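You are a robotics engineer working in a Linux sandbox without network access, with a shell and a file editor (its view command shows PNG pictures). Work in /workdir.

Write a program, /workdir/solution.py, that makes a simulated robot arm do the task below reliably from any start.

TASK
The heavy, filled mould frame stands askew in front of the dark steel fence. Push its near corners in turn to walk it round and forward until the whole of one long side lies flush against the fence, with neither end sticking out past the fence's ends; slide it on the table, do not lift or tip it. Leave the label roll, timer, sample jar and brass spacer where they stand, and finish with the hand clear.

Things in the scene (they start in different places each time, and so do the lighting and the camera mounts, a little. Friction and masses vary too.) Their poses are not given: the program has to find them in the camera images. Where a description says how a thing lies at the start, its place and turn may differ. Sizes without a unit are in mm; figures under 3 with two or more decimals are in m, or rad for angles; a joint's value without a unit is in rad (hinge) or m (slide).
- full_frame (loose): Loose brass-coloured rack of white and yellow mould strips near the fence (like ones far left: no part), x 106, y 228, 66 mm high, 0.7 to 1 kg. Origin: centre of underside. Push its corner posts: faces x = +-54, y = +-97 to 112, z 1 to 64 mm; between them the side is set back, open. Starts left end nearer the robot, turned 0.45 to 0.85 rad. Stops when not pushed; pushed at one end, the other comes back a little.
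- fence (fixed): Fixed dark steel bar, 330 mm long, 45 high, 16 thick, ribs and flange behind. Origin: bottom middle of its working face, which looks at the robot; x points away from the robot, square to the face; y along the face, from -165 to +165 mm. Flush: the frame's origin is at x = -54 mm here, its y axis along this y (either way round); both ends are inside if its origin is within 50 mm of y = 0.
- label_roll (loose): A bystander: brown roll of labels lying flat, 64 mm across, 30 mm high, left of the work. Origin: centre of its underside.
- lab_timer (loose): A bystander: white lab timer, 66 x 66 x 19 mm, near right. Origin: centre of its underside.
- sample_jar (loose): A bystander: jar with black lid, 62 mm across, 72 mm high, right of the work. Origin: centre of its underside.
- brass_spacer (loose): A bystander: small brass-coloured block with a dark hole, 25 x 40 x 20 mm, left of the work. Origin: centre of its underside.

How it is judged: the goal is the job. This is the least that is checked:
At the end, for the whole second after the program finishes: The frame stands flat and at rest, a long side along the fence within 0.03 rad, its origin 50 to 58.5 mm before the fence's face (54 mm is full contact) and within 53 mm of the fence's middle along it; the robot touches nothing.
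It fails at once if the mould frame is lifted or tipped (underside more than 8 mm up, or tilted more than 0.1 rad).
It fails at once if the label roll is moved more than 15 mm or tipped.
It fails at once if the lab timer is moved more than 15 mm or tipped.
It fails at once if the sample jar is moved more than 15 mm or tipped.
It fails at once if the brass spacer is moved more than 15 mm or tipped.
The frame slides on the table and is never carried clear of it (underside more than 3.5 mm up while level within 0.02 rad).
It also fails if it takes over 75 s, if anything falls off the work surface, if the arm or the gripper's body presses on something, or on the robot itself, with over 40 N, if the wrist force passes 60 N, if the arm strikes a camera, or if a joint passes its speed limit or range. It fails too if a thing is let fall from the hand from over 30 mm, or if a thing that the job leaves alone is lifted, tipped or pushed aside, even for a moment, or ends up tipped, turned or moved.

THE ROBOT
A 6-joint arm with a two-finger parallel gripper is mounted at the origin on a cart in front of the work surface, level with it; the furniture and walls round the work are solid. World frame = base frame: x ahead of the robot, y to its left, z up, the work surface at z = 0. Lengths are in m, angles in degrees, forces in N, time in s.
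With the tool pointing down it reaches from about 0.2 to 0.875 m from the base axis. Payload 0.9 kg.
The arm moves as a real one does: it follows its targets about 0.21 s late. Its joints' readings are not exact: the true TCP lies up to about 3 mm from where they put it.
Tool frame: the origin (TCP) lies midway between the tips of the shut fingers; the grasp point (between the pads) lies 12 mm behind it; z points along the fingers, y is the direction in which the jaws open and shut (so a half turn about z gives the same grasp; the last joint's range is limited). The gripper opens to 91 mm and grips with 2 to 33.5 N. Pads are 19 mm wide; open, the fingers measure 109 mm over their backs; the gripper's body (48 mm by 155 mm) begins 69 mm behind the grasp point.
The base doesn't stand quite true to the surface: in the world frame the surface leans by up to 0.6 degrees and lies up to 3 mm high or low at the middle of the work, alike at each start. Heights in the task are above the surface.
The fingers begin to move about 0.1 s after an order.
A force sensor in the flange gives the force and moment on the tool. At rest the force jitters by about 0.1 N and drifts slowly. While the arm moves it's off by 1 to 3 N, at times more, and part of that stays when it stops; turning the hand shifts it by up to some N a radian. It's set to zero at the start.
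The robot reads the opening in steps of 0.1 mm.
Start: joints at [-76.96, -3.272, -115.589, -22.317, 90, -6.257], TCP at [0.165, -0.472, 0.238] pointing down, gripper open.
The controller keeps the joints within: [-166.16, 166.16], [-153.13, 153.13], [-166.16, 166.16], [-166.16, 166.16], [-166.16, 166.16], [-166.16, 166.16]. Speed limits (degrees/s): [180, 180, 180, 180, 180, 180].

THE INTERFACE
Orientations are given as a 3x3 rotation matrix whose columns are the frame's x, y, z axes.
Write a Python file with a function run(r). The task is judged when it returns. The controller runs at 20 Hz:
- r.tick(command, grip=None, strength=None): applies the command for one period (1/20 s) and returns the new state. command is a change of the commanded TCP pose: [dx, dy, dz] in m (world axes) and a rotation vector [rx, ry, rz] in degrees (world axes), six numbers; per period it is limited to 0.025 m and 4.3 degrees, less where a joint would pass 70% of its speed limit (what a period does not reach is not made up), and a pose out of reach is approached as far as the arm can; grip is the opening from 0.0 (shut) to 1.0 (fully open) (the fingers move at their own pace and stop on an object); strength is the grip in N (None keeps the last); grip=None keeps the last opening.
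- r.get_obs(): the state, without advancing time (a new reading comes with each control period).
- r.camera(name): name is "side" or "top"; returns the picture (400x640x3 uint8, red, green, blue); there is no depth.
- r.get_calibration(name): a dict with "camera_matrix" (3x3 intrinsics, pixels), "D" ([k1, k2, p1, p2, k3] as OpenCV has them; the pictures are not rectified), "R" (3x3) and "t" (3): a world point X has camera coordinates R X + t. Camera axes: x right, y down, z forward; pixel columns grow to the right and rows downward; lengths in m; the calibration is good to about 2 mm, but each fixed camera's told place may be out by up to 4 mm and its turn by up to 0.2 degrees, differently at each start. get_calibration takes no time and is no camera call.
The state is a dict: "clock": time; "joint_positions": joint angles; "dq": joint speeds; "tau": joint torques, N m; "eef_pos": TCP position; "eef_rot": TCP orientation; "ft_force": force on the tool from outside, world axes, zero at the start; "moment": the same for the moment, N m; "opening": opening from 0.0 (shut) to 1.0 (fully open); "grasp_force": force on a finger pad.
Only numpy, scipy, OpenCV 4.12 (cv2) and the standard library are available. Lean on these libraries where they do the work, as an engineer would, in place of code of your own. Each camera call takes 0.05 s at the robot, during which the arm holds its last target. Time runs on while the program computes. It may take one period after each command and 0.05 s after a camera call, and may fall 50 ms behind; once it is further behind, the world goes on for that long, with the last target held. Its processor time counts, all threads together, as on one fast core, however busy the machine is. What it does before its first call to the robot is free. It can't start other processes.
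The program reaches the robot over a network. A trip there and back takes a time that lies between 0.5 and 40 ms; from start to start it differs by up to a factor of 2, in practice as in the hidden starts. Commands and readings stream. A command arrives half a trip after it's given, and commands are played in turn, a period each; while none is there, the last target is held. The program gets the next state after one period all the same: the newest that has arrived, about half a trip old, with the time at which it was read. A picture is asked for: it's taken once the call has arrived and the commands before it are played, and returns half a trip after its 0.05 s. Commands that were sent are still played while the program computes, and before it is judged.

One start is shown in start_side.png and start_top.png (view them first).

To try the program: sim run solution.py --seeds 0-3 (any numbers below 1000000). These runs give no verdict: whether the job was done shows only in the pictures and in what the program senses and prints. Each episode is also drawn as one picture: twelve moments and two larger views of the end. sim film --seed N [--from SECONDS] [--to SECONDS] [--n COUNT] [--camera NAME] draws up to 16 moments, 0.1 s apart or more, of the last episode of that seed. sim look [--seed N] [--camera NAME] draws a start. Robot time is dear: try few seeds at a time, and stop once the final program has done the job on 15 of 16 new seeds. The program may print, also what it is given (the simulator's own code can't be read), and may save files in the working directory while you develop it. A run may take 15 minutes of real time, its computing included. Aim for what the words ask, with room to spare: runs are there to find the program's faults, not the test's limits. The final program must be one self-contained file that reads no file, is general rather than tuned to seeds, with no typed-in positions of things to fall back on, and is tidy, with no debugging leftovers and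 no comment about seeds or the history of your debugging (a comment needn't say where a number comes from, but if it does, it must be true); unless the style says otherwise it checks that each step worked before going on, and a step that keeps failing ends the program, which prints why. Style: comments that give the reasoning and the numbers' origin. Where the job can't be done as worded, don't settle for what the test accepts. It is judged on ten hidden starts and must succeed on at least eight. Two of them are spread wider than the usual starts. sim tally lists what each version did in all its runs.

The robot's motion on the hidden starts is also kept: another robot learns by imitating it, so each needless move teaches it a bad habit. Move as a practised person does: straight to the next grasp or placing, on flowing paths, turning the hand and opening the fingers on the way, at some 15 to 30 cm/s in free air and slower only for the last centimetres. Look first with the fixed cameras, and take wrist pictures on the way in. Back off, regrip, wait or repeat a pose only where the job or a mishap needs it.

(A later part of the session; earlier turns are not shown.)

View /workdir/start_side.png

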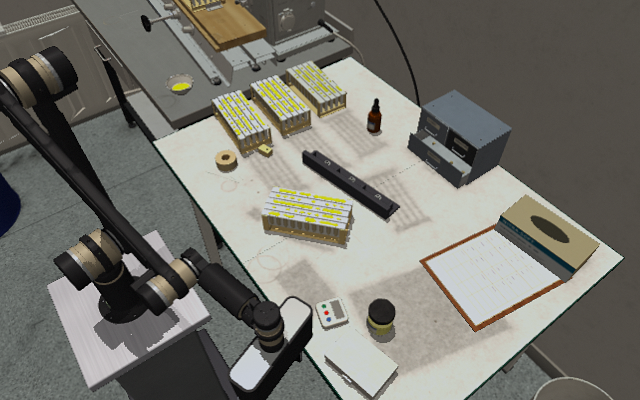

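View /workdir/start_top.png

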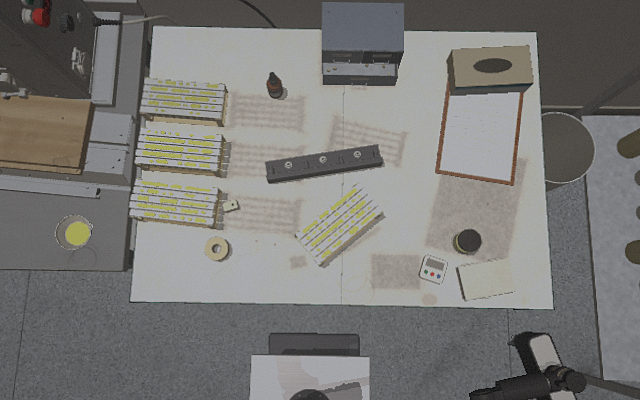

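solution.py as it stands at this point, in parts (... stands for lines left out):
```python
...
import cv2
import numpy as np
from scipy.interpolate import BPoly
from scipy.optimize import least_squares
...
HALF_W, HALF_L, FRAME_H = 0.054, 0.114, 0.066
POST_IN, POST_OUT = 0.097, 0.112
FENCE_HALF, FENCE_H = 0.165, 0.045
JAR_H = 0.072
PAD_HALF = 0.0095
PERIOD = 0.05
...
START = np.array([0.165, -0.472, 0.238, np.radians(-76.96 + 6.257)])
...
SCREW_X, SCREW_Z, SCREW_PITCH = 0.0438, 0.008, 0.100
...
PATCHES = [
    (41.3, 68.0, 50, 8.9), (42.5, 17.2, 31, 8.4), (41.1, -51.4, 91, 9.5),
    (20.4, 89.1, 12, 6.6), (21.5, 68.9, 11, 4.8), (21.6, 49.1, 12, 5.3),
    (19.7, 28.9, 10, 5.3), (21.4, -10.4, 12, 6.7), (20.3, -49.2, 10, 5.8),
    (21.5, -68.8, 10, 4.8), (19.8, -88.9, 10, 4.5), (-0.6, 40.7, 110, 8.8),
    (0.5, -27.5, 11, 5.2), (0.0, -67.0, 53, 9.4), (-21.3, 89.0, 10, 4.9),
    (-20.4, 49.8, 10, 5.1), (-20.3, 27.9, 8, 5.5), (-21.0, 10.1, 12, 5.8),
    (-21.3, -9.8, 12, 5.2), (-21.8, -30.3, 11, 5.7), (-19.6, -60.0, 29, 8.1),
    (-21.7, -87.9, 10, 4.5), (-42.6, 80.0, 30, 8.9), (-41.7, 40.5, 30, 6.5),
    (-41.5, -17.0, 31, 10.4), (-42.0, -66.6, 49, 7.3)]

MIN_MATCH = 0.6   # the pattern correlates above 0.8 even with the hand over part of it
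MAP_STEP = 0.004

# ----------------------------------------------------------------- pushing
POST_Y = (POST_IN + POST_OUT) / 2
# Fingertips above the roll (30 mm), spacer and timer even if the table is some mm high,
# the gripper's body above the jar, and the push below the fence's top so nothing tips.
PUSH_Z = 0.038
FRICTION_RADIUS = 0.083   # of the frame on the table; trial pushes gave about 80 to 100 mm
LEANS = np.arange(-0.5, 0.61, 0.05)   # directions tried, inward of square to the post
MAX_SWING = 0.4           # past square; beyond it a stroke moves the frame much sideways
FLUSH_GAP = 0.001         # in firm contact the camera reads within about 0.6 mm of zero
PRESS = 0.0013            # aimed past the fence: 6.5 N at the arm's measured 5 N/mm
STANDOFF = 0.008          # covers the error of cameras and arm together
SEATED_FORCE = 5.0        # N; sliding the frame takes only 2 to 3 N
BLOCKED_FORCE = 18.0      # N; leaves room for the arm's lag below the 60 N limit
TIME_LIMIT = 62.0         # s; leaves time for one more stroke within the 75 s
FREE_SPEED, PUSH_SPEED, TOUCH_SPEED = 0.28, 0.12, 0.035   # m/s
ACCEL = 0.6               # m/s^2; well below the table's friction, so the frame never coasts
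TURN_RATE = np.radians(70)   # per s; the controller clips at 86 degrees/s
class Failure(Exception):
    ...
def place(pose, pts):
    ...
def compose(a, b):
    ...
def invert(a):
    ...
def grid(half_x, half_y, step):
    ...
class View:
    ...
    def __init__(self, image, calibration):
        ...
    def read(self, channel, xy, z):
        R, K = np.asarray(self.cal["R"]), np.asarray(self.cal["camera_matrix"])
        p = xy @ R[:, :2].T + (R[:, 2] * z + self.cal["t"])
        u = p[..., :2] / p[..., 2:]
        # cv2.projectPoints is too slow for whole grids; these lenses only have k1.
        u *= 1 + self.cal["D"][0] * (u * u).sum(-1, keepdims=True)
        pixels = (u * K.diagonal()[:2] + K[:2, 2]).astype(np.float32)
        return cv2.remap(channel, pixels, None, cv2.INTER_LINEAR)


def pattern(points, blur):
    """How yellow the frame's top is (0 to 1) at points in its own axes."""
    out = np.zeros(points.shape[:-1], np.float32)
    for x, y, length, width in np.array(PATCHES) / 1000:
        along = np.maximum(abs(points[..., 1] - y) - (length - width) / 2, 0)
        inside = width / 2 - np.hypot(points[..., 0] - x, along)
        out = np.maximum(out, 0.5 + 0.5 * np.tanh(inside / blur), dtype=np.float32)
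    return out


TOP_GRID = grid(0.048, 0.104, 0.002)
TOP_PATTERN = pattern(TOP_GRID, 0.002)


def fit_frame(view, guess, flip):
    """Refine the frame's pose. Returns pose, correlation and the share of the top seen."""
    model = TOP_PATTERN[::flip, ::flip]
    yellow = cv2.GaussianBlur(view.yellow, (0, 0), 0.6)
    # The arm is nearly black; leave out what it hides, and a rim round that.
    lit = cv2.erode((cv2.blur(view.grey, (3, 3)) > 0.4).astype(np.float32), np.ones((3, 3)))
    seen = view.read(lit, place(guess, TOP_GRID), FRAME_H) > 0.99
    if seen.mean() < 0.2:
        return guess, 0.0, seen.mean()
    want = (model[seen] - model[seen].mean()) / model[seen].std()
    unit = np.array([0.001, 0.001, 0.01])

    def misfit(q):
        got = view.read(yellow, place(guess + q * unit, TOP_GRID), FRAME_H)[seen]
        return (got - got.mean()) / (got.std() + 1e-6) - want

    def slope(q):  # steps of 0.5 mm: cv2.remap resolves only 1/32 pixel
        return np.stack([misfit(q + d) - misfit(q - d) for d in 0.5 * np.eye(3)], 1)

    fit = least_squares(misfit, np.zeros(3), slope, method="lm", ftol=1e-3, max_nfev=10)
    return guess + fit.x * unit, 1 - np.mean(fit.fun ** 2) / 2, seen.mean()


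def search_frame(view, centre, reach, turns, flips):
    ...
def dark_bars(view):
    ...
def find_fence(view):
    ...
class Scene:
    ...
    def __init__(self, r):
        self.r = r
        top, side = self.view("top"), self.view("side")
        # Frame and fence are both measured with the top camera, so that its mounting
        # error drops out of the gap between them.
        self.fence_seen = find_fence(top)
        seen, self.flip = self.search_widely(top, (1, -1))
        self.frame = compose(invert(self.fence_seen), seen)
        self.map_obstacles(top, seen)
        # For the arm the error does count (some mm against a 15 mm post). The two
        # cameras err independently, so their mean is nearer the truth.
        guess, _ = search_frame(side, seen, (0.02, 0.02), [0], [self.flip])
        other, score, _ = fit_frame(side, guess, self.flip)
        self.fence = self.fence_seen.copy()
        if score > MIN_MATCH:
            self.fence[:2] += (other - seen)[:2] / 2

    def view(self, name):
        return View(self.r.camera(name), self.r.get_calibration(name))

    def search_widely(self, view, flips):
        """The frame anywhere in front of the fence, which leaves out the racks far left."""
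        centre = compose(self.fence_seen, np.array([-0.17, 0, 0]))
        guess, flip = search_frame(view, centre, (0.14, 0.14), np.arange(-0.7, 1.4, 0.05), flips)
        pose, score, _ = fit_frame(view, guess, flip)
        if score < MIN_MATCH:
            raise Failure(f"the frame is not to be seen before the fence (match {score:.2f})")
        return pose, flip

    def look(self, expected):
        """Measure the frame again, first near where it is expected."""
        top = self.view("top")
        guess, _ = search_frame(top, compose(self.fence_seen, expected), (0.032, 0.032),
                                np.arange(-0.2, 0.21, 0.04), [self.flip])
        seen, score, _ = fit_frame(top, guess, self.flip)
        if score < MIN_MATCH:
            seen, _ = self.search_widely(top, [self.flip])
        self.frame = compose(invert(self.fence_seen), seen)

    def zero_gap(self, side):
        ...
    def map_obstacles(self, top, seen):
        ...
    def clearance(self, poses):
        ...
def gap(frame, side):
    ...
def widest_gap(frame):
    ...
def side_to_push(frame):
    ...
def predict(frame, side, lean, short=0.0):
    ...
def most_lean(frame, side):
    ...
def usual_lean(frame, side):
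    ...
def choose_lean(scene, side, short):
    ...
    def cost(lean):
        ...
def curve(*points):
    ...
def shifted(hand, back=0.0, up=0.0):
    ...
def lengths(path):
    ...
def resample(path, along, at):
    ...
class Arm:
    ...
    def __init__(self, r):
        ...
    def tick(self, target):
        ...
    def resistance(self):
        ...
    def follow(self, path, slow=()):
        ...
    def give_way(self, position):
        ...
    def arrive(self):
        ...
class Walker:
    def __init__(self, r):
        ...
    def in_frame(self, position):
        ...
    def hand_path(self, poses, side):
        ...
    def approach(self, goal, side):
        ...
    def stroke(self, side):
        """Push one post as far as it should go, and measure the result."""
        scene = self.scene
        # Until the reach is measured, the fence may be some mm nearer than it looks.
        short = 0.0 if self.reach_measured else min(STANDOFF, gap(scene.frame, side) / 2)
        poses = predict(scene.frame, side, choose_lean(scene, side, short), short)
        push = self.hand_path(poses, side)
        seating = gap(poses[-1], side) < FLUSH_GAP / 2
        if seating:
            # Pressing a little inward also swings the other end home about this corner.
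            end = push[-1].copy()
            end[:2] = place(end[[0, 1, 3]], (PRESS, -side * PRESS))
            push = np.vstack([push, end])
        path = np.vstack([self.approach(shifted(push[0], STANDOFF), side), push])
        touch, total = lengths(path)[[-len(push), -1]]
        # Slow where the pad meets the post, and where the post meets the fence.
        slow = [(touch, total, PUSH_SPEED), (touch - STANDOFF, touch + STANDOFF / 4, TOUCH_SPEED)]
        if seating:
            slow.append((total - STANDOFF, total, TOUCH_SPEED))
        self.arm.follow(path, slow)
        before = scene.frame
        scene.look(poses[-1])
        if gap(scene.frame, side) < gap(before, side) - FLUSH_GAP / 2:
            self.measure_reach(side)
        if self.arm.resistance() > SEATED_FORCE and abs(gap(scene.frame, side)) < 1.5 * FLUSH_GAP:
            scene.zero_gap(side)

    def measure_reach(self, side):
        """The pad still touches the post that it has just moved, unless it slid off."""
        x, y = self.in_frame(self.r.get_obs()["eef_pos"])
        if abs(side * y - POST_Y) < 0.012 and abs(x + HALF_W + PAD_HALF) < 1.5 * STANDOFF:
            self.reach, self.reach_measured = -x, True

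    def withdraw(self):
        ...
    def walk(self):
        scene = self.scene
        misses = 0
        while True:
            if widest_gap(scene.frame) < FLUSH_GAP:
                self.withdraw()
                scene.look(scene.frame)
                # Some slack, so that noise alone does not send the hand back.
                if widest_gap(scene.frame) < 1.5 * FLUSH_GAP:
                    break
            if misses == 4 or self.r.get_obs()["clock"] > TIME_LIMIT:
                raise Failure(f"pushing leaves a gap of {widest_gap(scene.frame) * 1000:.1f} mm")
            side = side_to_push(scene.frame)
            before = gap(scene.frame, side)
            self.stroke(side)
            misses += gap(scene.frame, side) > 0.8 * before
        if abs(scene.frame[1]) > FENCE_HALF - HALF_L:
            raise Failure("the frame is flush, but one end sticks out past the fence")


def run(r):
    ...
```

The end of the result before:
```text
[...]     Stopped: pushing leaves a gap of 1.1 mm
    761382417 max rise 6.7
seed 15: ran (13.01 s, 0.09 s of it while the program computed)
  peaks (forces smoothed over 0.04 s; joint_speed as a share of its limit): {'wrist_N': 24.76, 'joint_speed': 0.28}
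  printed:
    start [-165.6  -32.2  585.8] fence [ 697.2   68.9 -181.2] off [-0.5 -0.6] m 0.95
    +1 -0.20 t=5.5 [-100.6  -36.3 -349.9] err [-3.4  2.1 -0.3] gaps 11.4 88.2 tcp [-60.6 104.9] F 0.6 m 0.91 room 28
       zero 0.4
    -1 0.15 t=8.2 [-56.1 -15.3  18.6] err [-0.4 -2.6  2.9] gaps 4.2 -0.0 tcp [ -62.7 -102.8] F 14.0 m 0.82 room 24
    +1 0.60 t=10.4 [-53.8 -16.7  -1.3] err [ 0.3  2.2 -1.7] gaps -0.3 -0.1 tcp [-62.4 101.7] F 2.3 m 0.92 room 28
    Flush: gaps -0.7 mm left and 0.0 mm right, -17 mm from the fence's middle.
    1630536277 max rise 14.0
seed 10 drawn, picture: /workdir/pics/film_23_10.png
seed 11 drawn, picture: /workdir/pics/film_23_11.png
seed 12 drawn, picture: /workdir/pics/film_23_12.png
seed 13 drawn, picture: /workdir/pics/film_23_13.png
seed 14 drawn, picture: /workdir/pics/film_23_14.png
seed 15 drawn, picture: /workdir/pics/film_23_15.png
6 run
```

```bash
cd /workdir; python3 - <<'E'
s=open('solution.py').read()
def rep(a,b):
    global s
    assert a in s,a
    s=s.replace(a,b)
rep('''        return cv2.remap(channel, pixels, None, cv2.INTER_LINEAR)
''','''        return cv2.remap(channel, pixels, None, cv2.INTER_LINEAR)

    def hidden_by(self, hand, xy, z):
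        """Which points the hand, at (x, y, z, yaw), hides from this camera."""
        eye = -np.asarray(self.cal["R"]).T @ self.cal["t"]
        hidden = np.zeros(xy.shape[:-1], bool)
        for height in np.arange(0.08, 0.3, 0.03):   # above the fingertips
            ray = xy + (eye[:2] - xy) * (hand[2] + height - z) / (eye[2] - z)
            across, along = np.moveaxis(abs(place(invert(hand[[0, 1, 3]]), ray)), -1, 0)
            # The body (48 x 155 mm) and the round wrist over it, with some 10 mm to spare.
            hidden |= (across < 0.036) & (along < (0.088 if height < 0.21 else 0.036))
        return hidden
''')
rep('''def fit_frame(view, guess, flip):
    """Refine the frame's pose. Returns pose, correlation and the share of the top seen."""''','''def fit_frame(view, guess, flip, hand):
    """Refine the frame's pose in the world. Returns it and the pattern's correlation."""''')
rep('''    # The arm is nearly black; leave out what it hides, and a rim round that.
    lit = cv2.erode((cv2.blur(view.grey, (3, 3)) > 0.4).astype(np.float32), np.ones((3, 3)))
    seen = view.read(lit, place(guess, TOP_GRID), FRAME_H) > 0.99
    if seen.mean() < 0.2:
        return guess, 0.0, seen.mean()
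''','''    # Half-covered patches would pull the fit away from the hand.
    seen = ~view.hidden_by(hand, place(guess, TOP_GRID), FRAME_H)
''')
rep("1 - np.mean(fit.fun ** 2) / 2, seen.mean()","1 - np.mean(fit.fun ** 2) / 2")
rep("seen, self.flip = self.search_widely(top, (1, -1))","seen, self.flip = self.search_widely(top, (1, -1), START)")
rep("other, score, _ = fit_frame(side, guess, self.flip)","other, score = fit_frame(side, guess, self.flip, START)")
rep("def search_widely(self, view, flips):","def search_widely(self, view, flips, hand):")
rep("pose, score, _ = fit_frame(view, guess, flip)","pose, score = fit_frame(view, guess, flip, hand)")
rep("def look(self, expected):","def look(self, expected, hand):")
rep("seen, score, _ = fit_frame(top, guess, self.flip)","seen, score = fit_frame(top, guess, self.flip, hand)")
rep("self.search_widely(top, [self.flip])","self.search_widely(top, [self.flip], hand)")
rep('''        before = scene.frame
        scene.look(poses[-1])
''','''        before, tcp = scene.frame, self.r.get_obs()["eef_pos"]
        scene.look(poses[-1], self.arm.target)
        tcp = (tcp + self.r.get_obs()["eef_pos"]) / 2   # where it was for the picture
''')
rep("self.measure_reach(side)","self.measure_reach(tcp, side)")
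rep("def measure_reach(self, side)","def measure_reach(self, tcp, side)")
rep('''self.in_frame(self.r.get_obs()["eef_pos"])''',"self.in_frame(tcp)")
i=s.index("        misses = 0\n");j=s.index("        if abs(scene.frame[1]) >")
s=s[:i]+'''        misses = 0
        while True:
            least = widest_gap(scene.frame)
            self.stroke(side_to_push(scene.frame))
            left_over = widest_gap(scene.frame)
            stalled = left_over > max(0.8 * least, least - 0.01)
            if left_over < FLUSH_GAP or (stalled and left_over < 2 * FLUSH_GAP):
                # The last word has the look with the hand away. It gets some slack,
                # so that noise alone does not send the hand back.
                self.withdraw()
                scene.look(scene.frame, self.arm.target)
                if widest_gap(scene.frame) < 1.5 * FLUSH_GAP:
                    break
                stalled = True
            misses += stalled
            if misses == 4 or self.r.get_obs()["clock"] > TIME_LIMIT:
                raise Failure(f"pushing leaves a gap of {widest_gap(scene.frame) * 1000:.1f} mm")
'''+s[j:]
s=s.replace("least = widest_gap","before = widest_gap").replace("max(0.8 * least, least - 0.01)","max(0.8 * before, before - 0.01)")
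rep("the pattern correlates above 0.8 even with the hand over part of it","a true fit of the pattern correlates above 0.9")
open('solution.py','w').write(s)
E
cat >> dbg_tail.py <<'E'
_ff2=fit_frame
def fit_frame(view,guess,flip,hand):
    o=_ff2(view,guess,flip,hand); IM.append((view.rgb,view.cal,guess,flip,hand,o)); return o
_run2=run
def run(r):
    _run2(r); k=zlib.crc32(np.asarray(r.get_calibration('top')['t']).tobytes()); pickle.dump(IM,open('/workdir/data/im_%d.pkl'%k,'wb'))
E
cat solution.py dbg_tail.py > dbg.py; sim run dbg.py --seeds 14-15
cat > t6.py <<'E'
from solution import *
import pickle,sys
rows=[]
for k in sys.argv[1:]:
  T=[]
  for rgb,cal,g,fl,h,(p,sc) in pickle.load(open(f'data/im_{k}.pkl','rb'))[2:]:
    v=View(rgb*150,cal);w=place(p,grid(.13,.2,.001));im=np.clip(v.read(v.rgb,w,.066)*170,0,255).astype(np.uint8)[::1].copy()
    m=v.hidden_by(h,w,.066).astype(np.uint8);cv2.drawContours(im,cv2.findContours(m,0,1)[0],-1,(255,0,0))
    T.append(im[::-1,::-1]); q,_=fit_frame(v,g,fl,START);print(np.round(compose(invert(p),q)*1e3,1),round(sc,2))
  T=(T+[T[0]*0]*5)[:5];rows.append(np.hstack(T))
cv2.imwrite('a.png',np.vstack(rows)[...,::-1])
E
python3 t6.py 761382417 1630536277
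```

View /workdir/a.png

```text
seed 14: ran (12.27 s, 0.12 s of it while the program computed)
  peaks (forces smoothed over 0.04 s; joint_speed as a share of its limit): {'wrist_N': 14.98, 'joint_speed': 0.26}
  printed:
    start [-163.3  -10.   736.7] fence [743.  -36.7 144.9] off [ 0.2 -2.2] m 0.95
    +1 -0.10 t=5.0 [ -82.7  -14.2 -197.1] err [ 0.1  4.3 -2. ] gaps 7.8 51.6 tcp [-63.3 100.8] F 0.1 m 0.97 room 152
       zero -0.0
    -1 0.20 t=7.5 [-57.9  -1.6  35.4] err [-2.1 -5.7 18.8] gaps 7.9 -0.0 tcp [-64.9 -98. ] F 8.9 m 0.97 room 164
    +1 0.60 t=9.7 [-54.3  -3.6  -2. ] err [-0.3  4.8 -2.1] gaps 0.1 0.5 tcp [-64.3  99.7] F 4.1 m 0.97 room 167
    Flush: gaps 0.0 mm left and 0.4 mm right, -4 mm from the fence's middle.
    761382417 max rise 8.9
seed 15: ran (13.03 s, 0.12 s of it while the program computed)
  peaks (forces smoothed over 0.04 s; joint_speed as a share of its limit): {'wrist_N': 22.22, 'joint_speed': 0.28}
  printed:
    start [-165.6  -32.2  585.8] fence [ 697.2   68.9 -181.2] off [-0.5 -0.6] m 0.95
    +1 -0.20 t=5.5 [-100.5  -36.3 -350.7] err [-3.3  2.  -1.1] gaps 11.3 88.3 tcp [-60.7 104.8] F 0.5 m 0.96 room 28
       zero 0.6
    -1 0.15 t=8.2 [-56.  -15.6  18. ] err [-0.4 -2.8  3. ] gaps 4.0 -0.0 tcp [ -62.5 -102.4] F 11.7 m 0.97 room 24
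    +1 0.60 t=10.4 [-53.6 -16.8  -2.7] err [ 0.4  2.2 -3. ] gaps -0.7 -0.1 tcp [-62.6 101.5] F 2.1 m 0.97 room 28
    Flush: gaps -0.8 mm left and -0.1 mm right, -17 mm from the fence's middle.
    1630536277 max rise 11.7
seed 14 drawn, picture: /workdir/pics/film_25_14.png
seed 15 drawn, picture: /workdir/pics/film_25_15.png
2 run
[ 0.3 -0.1 -4.7] 0.97
[0.2 0.3 3.7] 0.97
[ 0.3 -0.2 -5.1] 0.97
[-0.   0.1  0.3] 0.97
[-0. -0.  1.] 0.96
[0.1 0.2 0.9] 0.97
[-0.1 -0.1  1.6] 0.97
[-0.   0.   0.2] 0.97
```

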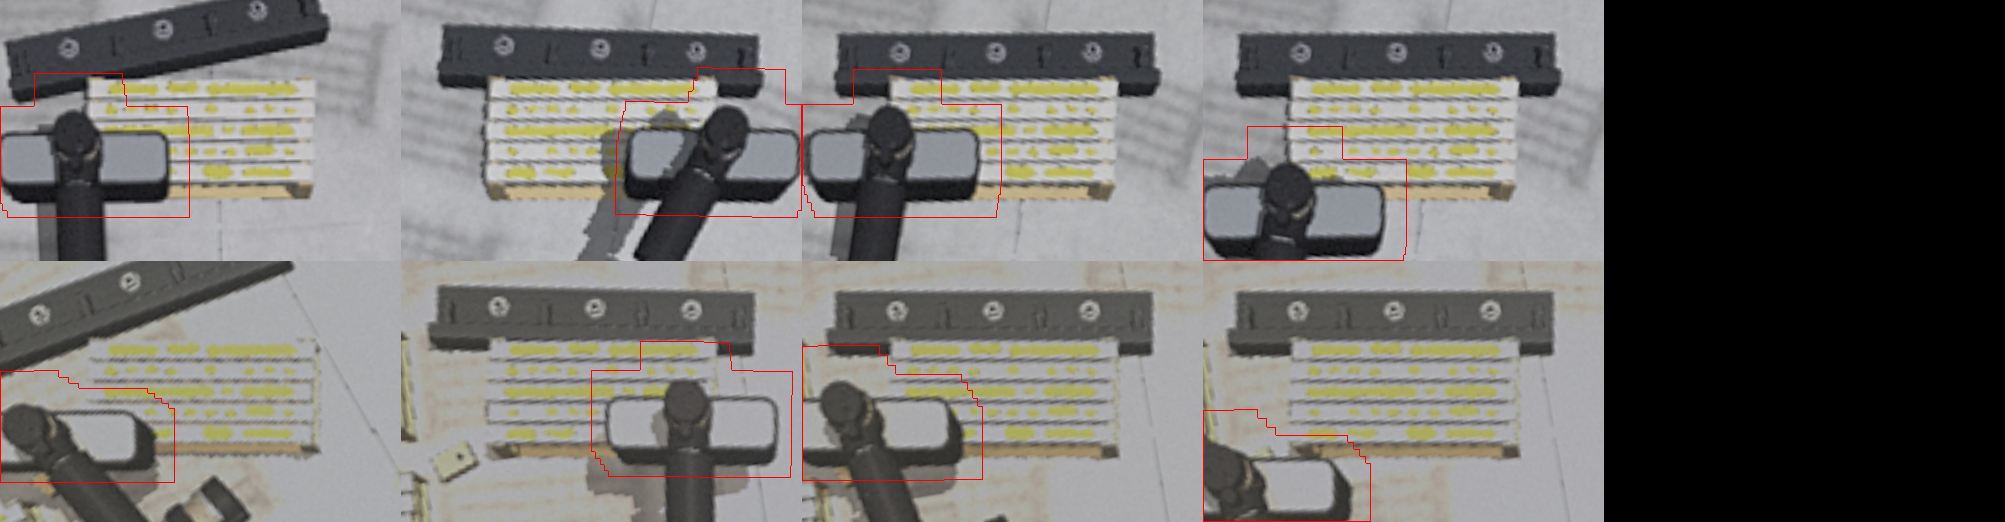

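```bash
cd /workdir; python3 - <<'E'
s=open('solution.py').read()
def rep(a,b):
    global s
    assert a in s,a
    s=s.replace(a,b)
rep("np.arange(0.08, 0.3, 0.03)","np.arange(0.08, 0.24, 0.03)")
rep("height < 0.21","height < 0.18")
rep("PUSH_Z = 0.038","PUSH_Z = 0.040")
rep('''            self.reach, self.reach_measured = -x, True
''','''            # Away from the fence the reach came out 1 to 2 mm shorter in trials than at it.
            self.reach = -x + (0.001 if gap(self.scene.frame, side) > FLUSH_GAP else 0)
            self.reach_measured = True
''')
open('solution.py','w').write(s)
E
python3 t6.py 761382417 1630536277; cat solution.py; python3 -m pyflakes solution.py
```

View /workdir/pics/film_25_15.png

```text
[ 0.3 -0.1 -4.7] 0.97
[0.2 0.3 3.7] 0.97
[ 0.3 -0.2 -5.1] 0.97
[-0.   0.1  0.3] 0.97
[-0. -0.  1.] 0.96
[0.1 0.2 0.9] 0.97
[-0.1 -0.1  1.6] 0.97
[-0.   0.   0.2] 0.97
"""Walk the mould frame flush against the fence by pushing its near corner posts in turn.

The fixed cameras give the fence, the frame and the things round them. The shut
fingers push the post of the end that is further from the fence, along an arc worked
out with a quasi-static pushing model, then swing across to the other post. The top
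camera checks every stroke, and the job ends when both far corners touch the fence.

Lengths are in m and angles in rad. A planar pose is (x, y, yaw). Frame poses are in
the fence's axes unless said otherwise. `side` is +1 for the left end, -1 for the right.
"""
import cv2
import numpy as np
from scipy.interpolate import BPoly
from scipy.optimize import least_squares

# ---------------------------------------------------------------- geometry
# From the task's description (m).
HALF_W, HALF_L, FRAME_H = 0.054, 0.114, 0.066
POST_IN, POST_OUT = 0.097, 0.112
FENCE_HALF, FENCE_H = 0.165, 0.045
JAR_H = 0.072
PAD_HALF = 0.0095
PERIOD = 0.05
# The arm's first target, from the description too. Commands are changes of the target,
# and the first reading lies 2 mm from it, so the reading is not used in its place.
START = np.array([0.165, -0.472, 0.238, np.radians(-76.96 + 6.257)])

# Measured in rectified top pictures: the three bright screws on the fence's flange.
SCREW_X, SCREW_Z, SCREW_PITCH = 0.0438, 0.008, 0.100

# The yellow patches on the frame's top, measured in the mean of eight rectified
# pictures: x, y, length, width (mm, frame's own axes). They are used instead of
# the outline because in bright light the white strips merge with the table.
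PATCHES = [
    (41.3, 68.0, 50, 8.9), (42.5, 17.2, 31, 8.4), (41.1, -51.4, 91, 9.5),
    (20.4, 89.1, 12, 6.6), (21.5, 68.9, 11, 4.8), (21.6, 49.1, 12, 5.3),
    (19.7, 28.9, 10, 5.3), (21.4, -10.4, 12, 6.7), (20.3, -49.2, 10, 5.8),
    (21.5, -68.8, 10, 4.8), (19.8, -88.9, 10, 4.5), (-0.6, 40.7, 110, 8.8),
    (0.5, -27.5, 11, 5.2), (0.0, -67.0, 53, 9.4), (-21.3, 89.0, 10, 4.9),
    (-20.4, 49.8, 10, 5.1), (-20.3, 27.9, 8, 5.5), (-21.0, 10.1, 12, 5.8),
    (-21.3, -9.8, 12, 5.2), (-21.8, -30.3, 11, 5.7), (-19.6, -60.0, 29, 8.1),
    (-21.7, -87.9, 10, 4.5), (-42.6, 80.0, 30, 8.9), (-41.7, 40.5, 30, 6.5),
    (-41.5, -17.0, 31, 10.4), (-42.0, -66.6, 49, 7.3)]

MIN_MATCH = 0.6   # a true fit of the pattern correlates above 0.9
MAP_STEP = 0.004

# ----------------------------------------------------------------- pushing
POST_Y = (POST_IN + POST_OUT) / 2
# Fingertips above the roll (30 mm), spacer and timer even if the table is some mm high,
# the gripper's body above the jar, and the push below the fence's top so nothing tips.
PUSH_Z = 0.040
FRICTION_RADIUS = 0.083   # of the frame on the table; trial pushes gave about 80 to 100 mm
LEANS = np.arange(-0.5, 0.61, 0.05)   # directions tried, inward of square to the post
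MAX_SWING = 0.4           # past square; beyond it a stroke moves the frame much sideways
FLUSH_GAP = 0.001         # in firm contact the camera reads within about 0.6 mm of zero
PRESS = 0.0013            # aimed past the fence: 6.5 N at the arm's measured 5 N/mm
STANDOFF = 0.008          # covers the error of cameras and arm together
SEATED_FORCE = 5.0        # N; sliding the frame takes only 2 to 3 N
BLOCKED_FORCE = 18.0      # N; leaves room for the arm's lag below the 60 N limit
TIME_LIMIT = 62.0         # s; leaves time for one more stroke within the 75 s

FREE_SPEED, PUSH_SPEED, TOUCH_SPEED = 0.28, 0.12, 0.035   # m/s
ACCEL = 0.6               # m/s^2; well below the table's friction, so the frame never coasts
TURN_RATE = np.radians(70)   # per s; the controller clips at 86 degrees/s


class Failure(Exception):
    """A step did not work and trying again will not help."""


def place(pose, pts):
    """Points given in the axes of a planar pose (x, y, yaw), in its parent's axes."""
    c, s = np.cos(pose[2]), np.sin(pose[2])
    return np.asarray(pts) @ np.array([[c, s], [-s, c]]) + pose[:2]


def compose(a, b):
    return np.append(place(a, b[:2]), a[2] + b[2])


def invert(a):
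    return np.append(-place(np.array([0, 0, -a[2]]), a[:2]), -a[2])


def grid(half_x, half_y, step):
    """Points of a rectangle about the origin; rows run along x, columns along y."""
    nx, ny = round(half_x / step), round(half_y / step)
    return np.stack(np.mgrid[-nx:nx + 1, -ny:ny + 1], -1) * step


# ------------------------------------------------------------------ vision
class View:
    """One picture, read at points of horizontal planes in the world."""

    def __init__(self, image, calibration):
        self.cal = calibration
        # The light's colour and strength vary, so work relative to the white table,
        # which fills most of the middle of both cameras' pictures.
        white = np.median(image[130:290:4, 200:450:4].reshape(-1, 3), axis=0)
        self.rgb = image.astype(np.float32) / white.astype(np.float32)
        red, self.grey, blue = cv2.split(self.rgb)
        self.yellow = (np.minimum(red, self.grey) - blue) / (self.grey + 0.1)

    def read(self, channel, xy, z):
        R, K = np.asarray(self.cal["R"]), np.asarray(self.cal["camera_matrix"])
        p = xy @ R[:, :2].T + (R[:, 2] * z + self.cal["t"])
        u = p[..., :2] / p[..., 2:]
        # cv2.projectPoints is too slow for whole grids; these lenses only have k1.
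        u *= 1 + self.cal["D"][0] * (u * u).sum(-1, keepdims=True)
        pixels = (u * K.diagonal()[:2] + K[:2, 2]).astype(np.float32)
        return cv2.remap(channel, pixels, None, cv2.INTER_LINEAR)

    def hidden_by(self, hand, xy, z):
        """Which points the hand, at (x, y, z, yaw), hides from this camera."""
        eye = -np.asarray(self.cal["R"]).T @ self.cal["t"]
        hidden = np.zeros(xy.shape[:-1], bool)
        for height in np.arange(0.08, 0.24, 0.03):   # above the fingertips
            ray = xy + (eye[:2] - xy) * (hand[2] + height - z) / (eye[2] - z)
            across, along = np.moveaxis(abs(place(invert(hand[[0, 1, 3]]), ray)), -1, 0)
            # The body (48 x 155 mm) and the round wrist over it, with some 10 mm to spare.
            hidden |= (across < 0.036) & (along < (0.088 if height < 0.18 else 0.036))
        return hidden


def pattern(points, blur):
    """How yellow the frame's top is (0 to 1) at points in its own axes."""
    out = np.zeros(points.shape[:-1], np.float32)
    for x, y, length, width in np.array(PATCHES) / 1000:
        along = np.maximum(abs(points[..., 1] - y) - (length - width) / 2, 0)
        inside = width / 2 - np.hypot(points[..., 0] - x, along)
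        out = np.maximum(out, 0.5 + 0.5 * np.tanh(inside / blur), dtype=np.float32)
    return out


TOP_GRID = grid(0.048, 0.104, 0.002)
TOP_PATTERN = pattern(TOP_GRID, 0.002)


def fit_frame(view, guess, flip, hand):
    """Refine the frame's pose in the world. Returns it and the pattern's correlation."""
    model = TOP_PATTERN[::flip, ::flip]
    yellow = cv2.GaussianBlur(view.yellow, (0, 0), 0.6)
    # Half-covered patches would pull the fit away from the hand.
    seen = ~view.hidden_by(hand, place(guess, TOP_GRID), FRAME_H)
    want = (model[seen] - model[seen].mean()) / model[seen].std()
    unit = np.array([0.001, 0.001, 0.01])

    def misfit(q):
        got = view.read(yellow, place(guess + q * unit, TOP_GRID), FRAME_H)[seen]
        return (got - got.mean()) / (got.std() + 1e-6) - want

    def slope(q):  # steps of 0.5 mm: cv2.remap resolves only 1/32 pixel
        return np.stack([misfit(q + d) - misfit(q - d) for d in 0.5 * np.eye(3)], 1)

    fit = least_squares(misfit, np.zeros(3), slope, method="lm", ftol=1e-3, max_nfev=10)
    return guess + fit.x * unit, 1 - np.mean(fit.fun ** 2) / 2


def search_frame(view, centre, reach, turns, flips):
    """Best match of the pattern within `reach` (x, y) of a pose, over `turns` about it."""
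    step = 0.004
    small = grid(0.048, 0.104, step)
    area = grid(0.048 + reach[0], 0.104 + reach[1], step)
    model = cv2.blur(TOP_PATTERN, (3, 3))[::2, ::2]
    yellow = cv2.GaussianBlur(view.yellow, (0, 0), 0.8)
    best = (-1, None, None)
    for turn in turns:
        pose = centre + [0, 0, turn]
        flat = view.read(yellow, place(pose, area), FRAME_H)
        for flip in flips:
            match = cv2.matchTemplate(flat, model[::flip, ::flip].copy(), cv2.TM_CCOEFF_NORMED)
            _, score, _, (col, row) = cv2.minMaxLoc(match)
            if score > best[0]:
                best = (score, compose(pose, np.append(area[row, col] - small[0, 0], 0)), flip)
    return best[1:]


def dark_bars(view):
    """Rough poses of the middles of dark shapes of the fence's size."""
    step = 0.002
    area = grid(0.3, 0.45, step) + (0.65, 0)   # the part of the table within reach
    bright = view.read(view.rgb, area, FENCE_H / 2).max(-1)
    # The steel has 0.4 to 0.55 of the table's brightness, and a shadow not much more.
    for level in (0.6, 0.5, 0.7, 0.42, 0.8):
        dark = cv2.morphologyEx((bright < level).astype(np.uint8), cv2.MORPH_CLOSE, np.ones((3, 3)))
        dark = cv2.morphologyEx(dark, cv2.MORPH_OPEN, np.ones((7, 7)))
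        for outline in cv2.findContours(dark, cv2.RETR_EXTERNAL, cv2.CHAIN_APPROX_SIMPLE)[0]:
            (col, row), (length, width), angle = cv2.minAreaRect(outline)
            if length < width:
                length, width, angle = width, length, angle - 90
            if 0.30 < length * step < 0.39 and 0.045 < width * step < 0.11:
                yaw = np.radians((90 - angle) % 180 - 90)
                yield np.append(area[0, 0] + np.array([row, col]) * step, yaw)


def find_fence(view):
    """The fence's pose from its three screws: shadows shift its outline, but not them."""
    patch = grid(0.016, 0.016, 0.001)
    radius = np.linalg.norm(patch, axis=-1)
    for bar in dark_bars(view):
        # The screws, 20 mm across, lie about 13 mm behind the middle of the outline.
        screws = place(bar, [(0.013, k * SCREW_PITCH) for k in (-1, 0, 1)])
        steel = np.median(view.read(view.grey, place(bar, grid(0.02, 0.15, 0.004)), SCREW_Z))
        for screw in screws:
            for window in (0.016, 0.016, 0.016, 0.014, 0.014, 0.014):
                grey = view.read(view.grey, patch + screw, SCREW_Z)
                weight = np.clip((grey - steel) / 0.15 - 0.3, 0, 1) * (radius < window)
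                screw += (patch * weight[..., None]).sum((0, 1)) / (weight.sum() + 1e-6)
        span = screws[2] - screws[0]
        if (abs(np.linalg.norm(span) - 2 * SCREW_PITCH) < 0.004
                and np.linalg.norm(screws[1] - screws.mean(0)) < 0.002):
            flange = np.append(screws.mean(0), np.arctan2(-span[0], span[1]))
            return compose(flange, np.array([-SCREW_X, 0, 0]))
    raise Failure("no fence in the top picture")


class Scene:
    """What the cameras tell: fence, frame and the free room round them."""

    def __init__(self, r):
        self.r = r
        top, side = self.view("top"), self.view("side")
        # Frame and fence are both measured with the top camera, so that its mounting
        # error drops out of the gap between them.
        self.fence_seen = find_fence(top)
        seen, self.flip = self.search_widely(top, (1, -1), START)
        self.frame = compose(invert(self.fence_seen), seen)
        self.map_obstacles(top, seen)
        # For the arm the error does count (some mm against a 15 mm post). The two
        # cameras err independently, so their mean is nearer the truth.
        guess, _ = search_frame(side, seen, (0.02, 0.02), [0], [self.flip])
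        other, score = fit_frame(side, guess, self.flip, START)
        self.fence = self.fence_seen.copy()
        if score > MIN_MATCH:
            self.fence[:2] += (other - seen)[:2] / 2

    def view(self, name):
        return View(self.r.camera(name), self.r.get_calibration(name))

    def search_widely(self, view, flips, hand):
        """The frame anywhere in front of the fence, which leaves out the racks far left."""
        centre = compose(self.fence_seen, np.array([-0.17, 0, 0]))
        guess, flip = search_frame(view, centre, (0.14, 0.14), np.arange(-0.7, 1.4, 0.05), flips)
        pose, score = fit_frame(view, guess, flip, hand)
        if score < MIN_MATCH:
            raise Failure(f"the frame is not to be seen before the fence (match {score:.2f})")
        return pose, flip

    def look(self, expected, hand):
        """Measure the frame again, first near where it is expected."""
        top = self.view("top")
        guess, _ = search_frame(top, compose(self.fence_seen, expected), (0.032, 0.032),
                                np.arange(-0.2, 0.21, 0.04), [self.flip])
        seen, score = fit_frame(top, guess, self.flip, hand)
        if score < MIN_MATCH:
            seen, _ = self.search_widely(top, [self.flip], hand)
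        self.frame = compose(invert(self.fence_seen), seen)

    def zero_gap(self, side):
        """This end was felt to touch, so the gap seen there is the camera's error."""
        error = np.array([gap(self.frame, side), 0, 0])
        self.fence_seen, self.fence = compose(self.fence_seen, -error), compose(self.fence, -error)
        self.frame = self.frame + error

    def map_obstacles(self, top, seen):
        """Distance to the nearest thing that the frame could sweep, in the fence's axes."""
        cells = grid(0.4, 0.4, MAP_STEP)
        world = place(self.fence_seen, cells)
        # Spacer, roll and racks are yellower than the table's stains, whose tint depends
        # on the light; the jar's lid is darker than the fence's flange. The timer
        # stands behind the frame, which only moves away from it.
        yellow = top.read(top.yellow, world, 0.025)
        coloured = (yellow > max(0.08, np.percentile(yellow, 85) + 0.03)).astype(np.uint8)
        flange = place(self.fence_seen, grid(0.02, 0.15, MAP_STEP) + (0.035, 0))
        steel = np.median(top.read(top.grey, flange, SCREW_Z))
        dark = (top.read(top.grey, world, JAR_H) < steel).astype(np.uint8)
        lid = cv2.getStructuringElement(cv2.MORPH_ELLIPSE, (11, 11))
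        solid = (cv2.morphologyEx(coloured, cv2.MORPH_OPEN, np.ones((3, 3)))
                 | cv2.morphologyEx(dark, cv2.MORPH_OPEN, lid))
        # The frame and the fence are no bystanders; the margins cover their parallax.
        own = abs(place(invert(seen), world))
        solid[(own[..., 0] < HALF_W + 0.018) & (own[..., 1] < HALF_L + 0.014)] = 0
        solid[(cells[..., 0] > -0.03) & (abs(cells[..., 1]) < FENCE_HALF + 0.02)] = 0
        self.room = cv2.distanceTransform(1 - solid, cv2.DIST_L2, 5) * MAP_STEP

    def clearance(self, poses):
        """The least room beside the frame's two ends over a run of poses."""
        ends = [(x, y) for x in np.linspace(-HALF_W, HALF_W, 7) for y in (-HALF_L, HALF_L)]
        points = np.array([place(pose, ends) for pose in poses])
        size = len(self.room)
        cell = np.clip(np.rint(points / MAP_STEP).astype(int) + size // 2, 0, size - 1)
        return self.room[cell[..., 0], cell[..., 1]].min()


# ---------------------------------------------------------------- planning
def gap(frame, side):
    """Distance between the fence's face and the far post at one end."""
    return -place(frame, (HALF_W, side * POST_OUT))[0]


def widest_gap(frame):
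    return max(gap(frame, 1), gap(frame, -1))


def side_to_push(frame):
    return 1 if gap(frame, 1) >= gap(frame, -1) else -1


def predict(frame, side, lean, short=0.0):
    """The frame's poses while a post is pushed, `lean` inward of square to its face.

    The rubber pad sticks to the post, so only the frame's turn is free. It follows
    from the usual ellipsoid model of table friction, unless the fence stops the other
    end. The stroke ends `short` of the fence, or when the frame has swung far enough.
    """
    contact = np.array([-HALF_W, side * POST_Y])
    poses = [frame]
    for _ in range(200):
        to_go = gap(frame, side) - short
        if to_go < 1e-4 or -side * frame[2] > MAX_SWING:
            break
        heading = frame[2] - side * lean
        step = min(0.004, to_go) * np.array([np.cos(heading), np.sin(heading)])
        point = place(frame, contact)
        arm = point - frame[:2]
        turn = (arm[0] * step[1] - arm[1] * step[0]) / (FRICTION_RADIUS ** 2 + arm @ arm)
        span = abs(place(frame, (HALF_W, -side * POST_OUT))[1] - point[1])
        least_turn = (step[0] - max(gap(frame, -side), 0)) / span
        yaw = frame[2] - side * max(-side * turn, least_turn)
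        frame = compose(np.append(point + step, yaw), np.append(-contact, 0))
        poses.append(frame)
    return np.array(poses)


def most_lean(frame, side):
    """In trials the pad held on long strokes at 0.15 rad inward and slid at 0.3. A slide
    of 4 mm keeps it on the post, so a short stroke may lean much more."""
    return min(0.15 + 0.004 / max(gap(frame, side), 0.001), LEANS[-1])


def usual_lean(frame, side):
    """Square to the post; but once the other end is near the fence, inward, because a
    push aimed nearer the frame's middle keeps that end from coming back."""
    return most_lean(frame, side) if gap(frame, -side) < 0.03 else 0.0


def choose_lean(scene, side, short):
    """The lean that brings the frame to the fence's middle, clear of the bystanders."""
    def cost(lean):
        poses = predict(scene.frame, side, lean, short)
        for _ in range(3):
            if widest_gap(poses[-1]) < FLUSH_GAP:
                break
            then = side_to_push(poses[-1])
            poses = np.vstack([poses, predict(poses[-1], then, usual_lean(poses[-1], then))])
        # Equally bad: 15 mm off the middle (50 are allowed), a lean 0.15 rad from the
        # usual one, and passing a bystander 5 mm inside a 25 mm safety margin.
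        crowding = max(0.025 - scene.clearance(poses), 0)
        return ((poses[-1, 1] / 0.015) ** 2
                + ((lean - usual_lean(scene.frame, side)) / 0.15) ** 2
                + (crowding / 0.005) ** 2)
    return min(LEANS[LEANS <= most_lean(scene.frame, side)], key=cost)


# ------------------------------------------------------------------ motion
def curve(*points):
    """A Bezier curve through hand poses (x, y, z, yaw)."""
    return BPoly(np.array(points)[:, None], [0, 1])(np.linspace(0, 1, 80))


def shifted(hand, back=0.0, up=0.0):
    """A hand pose moved back against its pushing direction, and up."""
    return hand + [-back * np.cos(hand[3]), -back * np.sin(hand[3]), up, 0]


def lengths(path):
    return np.append(0, np.cumsum(np.linalg.norm(np.diff(path[:, :3], axis=0), axis=1)))


def resample(path, along, at):
    return np.stack([np.interp(at, along, column) for column in path.T], 1)


class Arm:
    """Moves the hand, pointing down with shut fingers, along paths of (x, y, z, yaw)."""

    def __init__(self, r):
        self.r = r
        self.target = START.copy()
        self.forces = []

    def tick(self, target):
        change = target - self.target
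        state = self.r.tick([*change[:3], 0, 0, np.degrees(change[3])], grip=0.0)
        self.target = target
        self.forces.append(state["ft_force"])
        return state

    def resistance(self):
        """How much the force against the push, or from below, rose in the last half second.
        The sensor's zero wanders by about 8 N per radian of hand turn, so a fixed zero
        is of no use."""
        rise = self.forces[-1] - self.forces[-11:][0]
        yaw = self.target[3]
        return max(-rise[0] * np.cos(yaw) - rise[1] * np.sin(yaw), rise[2])

    def follow(self, path, slow=()):
        """Run along a path from rest to rest, or until something blocks the hand.

        `slow` lists stretches as (from, to, speed), by distance along the path.
        """
        along = lengths(path)
        at, ds = np.linspace(0, along[-1], int(along[-1] / 0.002) + 5, retstep=True)
        path = resample(path, along, at)
        slope = np.gradient(path, ds, axis=0)
        bend = np.linalg.norm(np.gradient(slope[:, :3], ds, axis=0), axis=1)
        speed = np.minimum(FREE_SPEED, np.sqrt(ACCEL / (bend + 1e-6)))
        speed = np.minimum(speed, TURN_RATE / (abs(slope[:, 3]) + 1e-6))
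        for start, end, limit in slow:
            speed = np.where((at >= start) & (at <= end), np.minimum(speed, limit), speed)
        speed[[0, -1]] = 0
        # No point may be faster than can be reached from, or braked to, any other.
        speed = np.sqrt((speed ** 2 + 2 * ACCEL * abs(at[:, None] - at)).min(1))
        times = np.append(0, np.cumsum(2 * ds / (speed[1:] + speed[:-1])))
        count = int(np.ceil(times[-1] / PERIOD))
        self.forces = []
        for target in resample(path, times, np.linspace(0, times[-1], count + 1)[1:]):
            state = self.tick(target)
            if self.resistance() > BLOCKED_FORCE:
                self.give_way(state["eef_pos"])
                break
        self.arrive()

    def give_way(self, position):
        """The target runs ahead of the hand; take it back so that the force stops rising."""
        back = np.append(position - self.target[:3], 0)
        count = int(np.linalg.norm(back) / 0.015) + 1
        for _ in range(count):
            self.tick(self.target + back / count)

    def arrive(self):
        """Let the arm, which is 0.21 s behind its target, slow to under 10 mm/s."""
        last = self.r.get_obs()["eef_pos"]
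        for waited in range(1, 11):
            now = self.tick(self.target)["eef_pos"]
            if waited >= 3 and np.linalg.norm(now - last) < 0.01 * PERIOD:
                return
            last = now


# ----------------------------------------------------------------- the job
class Walker:
    def __init__(self, r):
        self.r = r
        self.scene = Scene(r)
        self.arm = Arm(r)
        # How far the TCP is from the frame's middle plane when the pad touches a post.
        # Measuring it after a stroke takes the calibration's error out of the next one.
        self.reach = HALF_W + PAD_HALF
        self.reach_measured = False

    def in_frame(self, position):
        """A world position as (x, y) in the frame's axes."""
        return place(invert(compose(self.scene.fence, self.scene.frame)), position[:2])

    def hand_path(self, poses, side):
        """Hand poses that keep the pad flat on a post while the frame passes through `poses`."""
        world = [compose(self.scene.fence, pose) for pose in poses]
        return np.array([[*place(pose, (-self.reach, side * POST_Y)), PUSH_Z, pose[2]]
                         for pose in world])

    def approach(self, goal, side):
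        """One curve from the hand's pose to `goal`, arriving square to the post."""
        here = self.arm.target
        x, y = self.in_frame(here)
        lead_in = [shifted(goal, 0.05), goal]
        if here[2] > FRAME_H:
            # From above: stay high over the bystanders, come down behind the post.
            early = (2 * here + goal) / 3
            early[2:] = here[2], (here[3] + goal[3]) / 2
            return curve(here, early, shifted(goal, 0.08, 0.06), *lead_in)
        if x > -HALF_W + 0.005:
            # The fingers have slipped past the frame's end: go up and over it.
            above = shifted(here, up=0.06)
            return np.vstack([here, curve(above, shifted(above, up=0.04),
                                          shifted(goal, 0.08, 0.12), *lead_in)])
        if abs(side * y - POST_Y) < 0.005:
            return here[None]   # already at this post
        # A shallow bow behind the frame, the deeper the further it has to go.
        depth = np.clip(abs(side * y - POST_Y) / 4, 0.015, 0.05)
        return curve(here, shifted(here, depth), shifted(goal, depth), goal)

    def stroke(self, side):
        """Push one post as far as it should go, and measure the result."""
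        scene = self.scene
        # Until the reach is measured, the fence may be some mm nearer than it looks.
        short = 0.0 if self.reach_measured else min(STANDOFF, gap(scene.frame, side) / 2)
        poses = predict(scene.frame, side, choose_lean(scene, side, short), short)
        push = self.hand_path(poses, side)
        seating = gap(poses[-1], side) < FLUSH_GAP / 2
        if seating:
            # Pressing a little inward also swings the other end home about this corner.
            end = push[-1].copy()
            end[:2] = place(end[[0, 1, 3]], (PRESS, -side * PRESS))
            push = np.vstack([push, end])
        path = np.vstack([self.approach(shifted(push[0], STANDOFF), side), push])
        touch, total = lengths(path)[[-len(push), -1]]
        # Slow where the pad meets the post, and where the post meets the fence.
        slow = [(touch, total, PUSH_SPEED), (touch - STANDOFF, touch + STANDOFF / 4, TOUCH_SPEED)]
        if seating:
            slow.append((total - STANDOFF, total, TOUCH_SPEED))
        self.arm.follow(path, slow)
        before, tcp = scene.frame, self.r.get_obs()["eef_pos"]
        scene.look(poses[-1], self.arm.target)
        tcp = (tcp + self.r.get_obs()["eef_pos"]) / 2   # where it was for the picture
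        if gap(scene.frame, side) < gap(before, side) - FLUSH_GAP / 2:
            self.measure_reach(tcp, side)
        if self.arm.resistance() > SEATED_FORCE and abs(gap(scene.frame, side)) < 1.5 * FLUSH_GAP:
            scene.zero_gap(side)

    def measure_reach(self, tcp, side):
        """The pad still touches the post that it has just moved, unless it slid off."""
        x, y = self.in_frame(tcp)
        if abs(side * y - POST_Y) < 0.012 and abs(x + HALF_W + PAD_HALF) < 1.5 * STANDOFF:
            # Away from the fence the reach came out 1 to 2 mm shorter in trials than at it.
            self.reach = -x + (0.001 if gap(self.scene.frame, side) > FLUSH_GAP else 0)
            self.reach_measured = True

    def withdraw(self):
        """Back off the post before rising, so that the pad cannot lift the frame."""
        here = self.arm.target
        if here[2] < FRAME_H:
            self.arm.follow(curve(here, shifted(here, 0.05), shifted(here, 0.07, 0.08)))

    def walk(self):
        scene = self.scene
        misses = 0
        while True:
            before = widest_gap(scene.frame)
            self.stroke(side_to_push(scene.frame))
            left_over = widest_gap(scene.frame)
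            stalled = left_over > max(0.8 * before, before - 0.01)
            if left_over < FLUSH_GAP or (stalled and left_over < 2 * FLUSH_GAP):
                # The last word has the look with the hand away. It gets some slack,
                # so that noise alone does not send the hand back.
                self.withdraw()
                scene.look(scene.frame, self.arm.target)
                if widest_gap(scene.frame) < 1.5 * FLUSH_GAP:
                    break
                stalled = True
            misses += stalled
            if misses == 4 or self.r.get_obs()["clock"] > TIME_LIMIT:
                raise Failure(f"pushing leaves a gap of {widest_gap(scene.frame) * 1000:.1f} mm")
        if abs(scene.frame[1]) > FENCE_HALF - HALF_L:
            raise Failure("the frame is flush, but one end sticks out past the fence")


def run(r):
    walker = None
    try:
        walker = Walker(r)
        walker.walk()
    except Failure as why:
        print("Stopped:", why)
        if walker:
            walker.withdraw()
        return
    frame = walker.scene.frame
    print(f"Flush: gaps {gap(frame, 1) * 1000:.1f} mm left and {gap(frame, -1) * 1000:.1f} mm "
          f"right, {frame[1] * 1000:+.0f} mm from the fence's middle.")
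```

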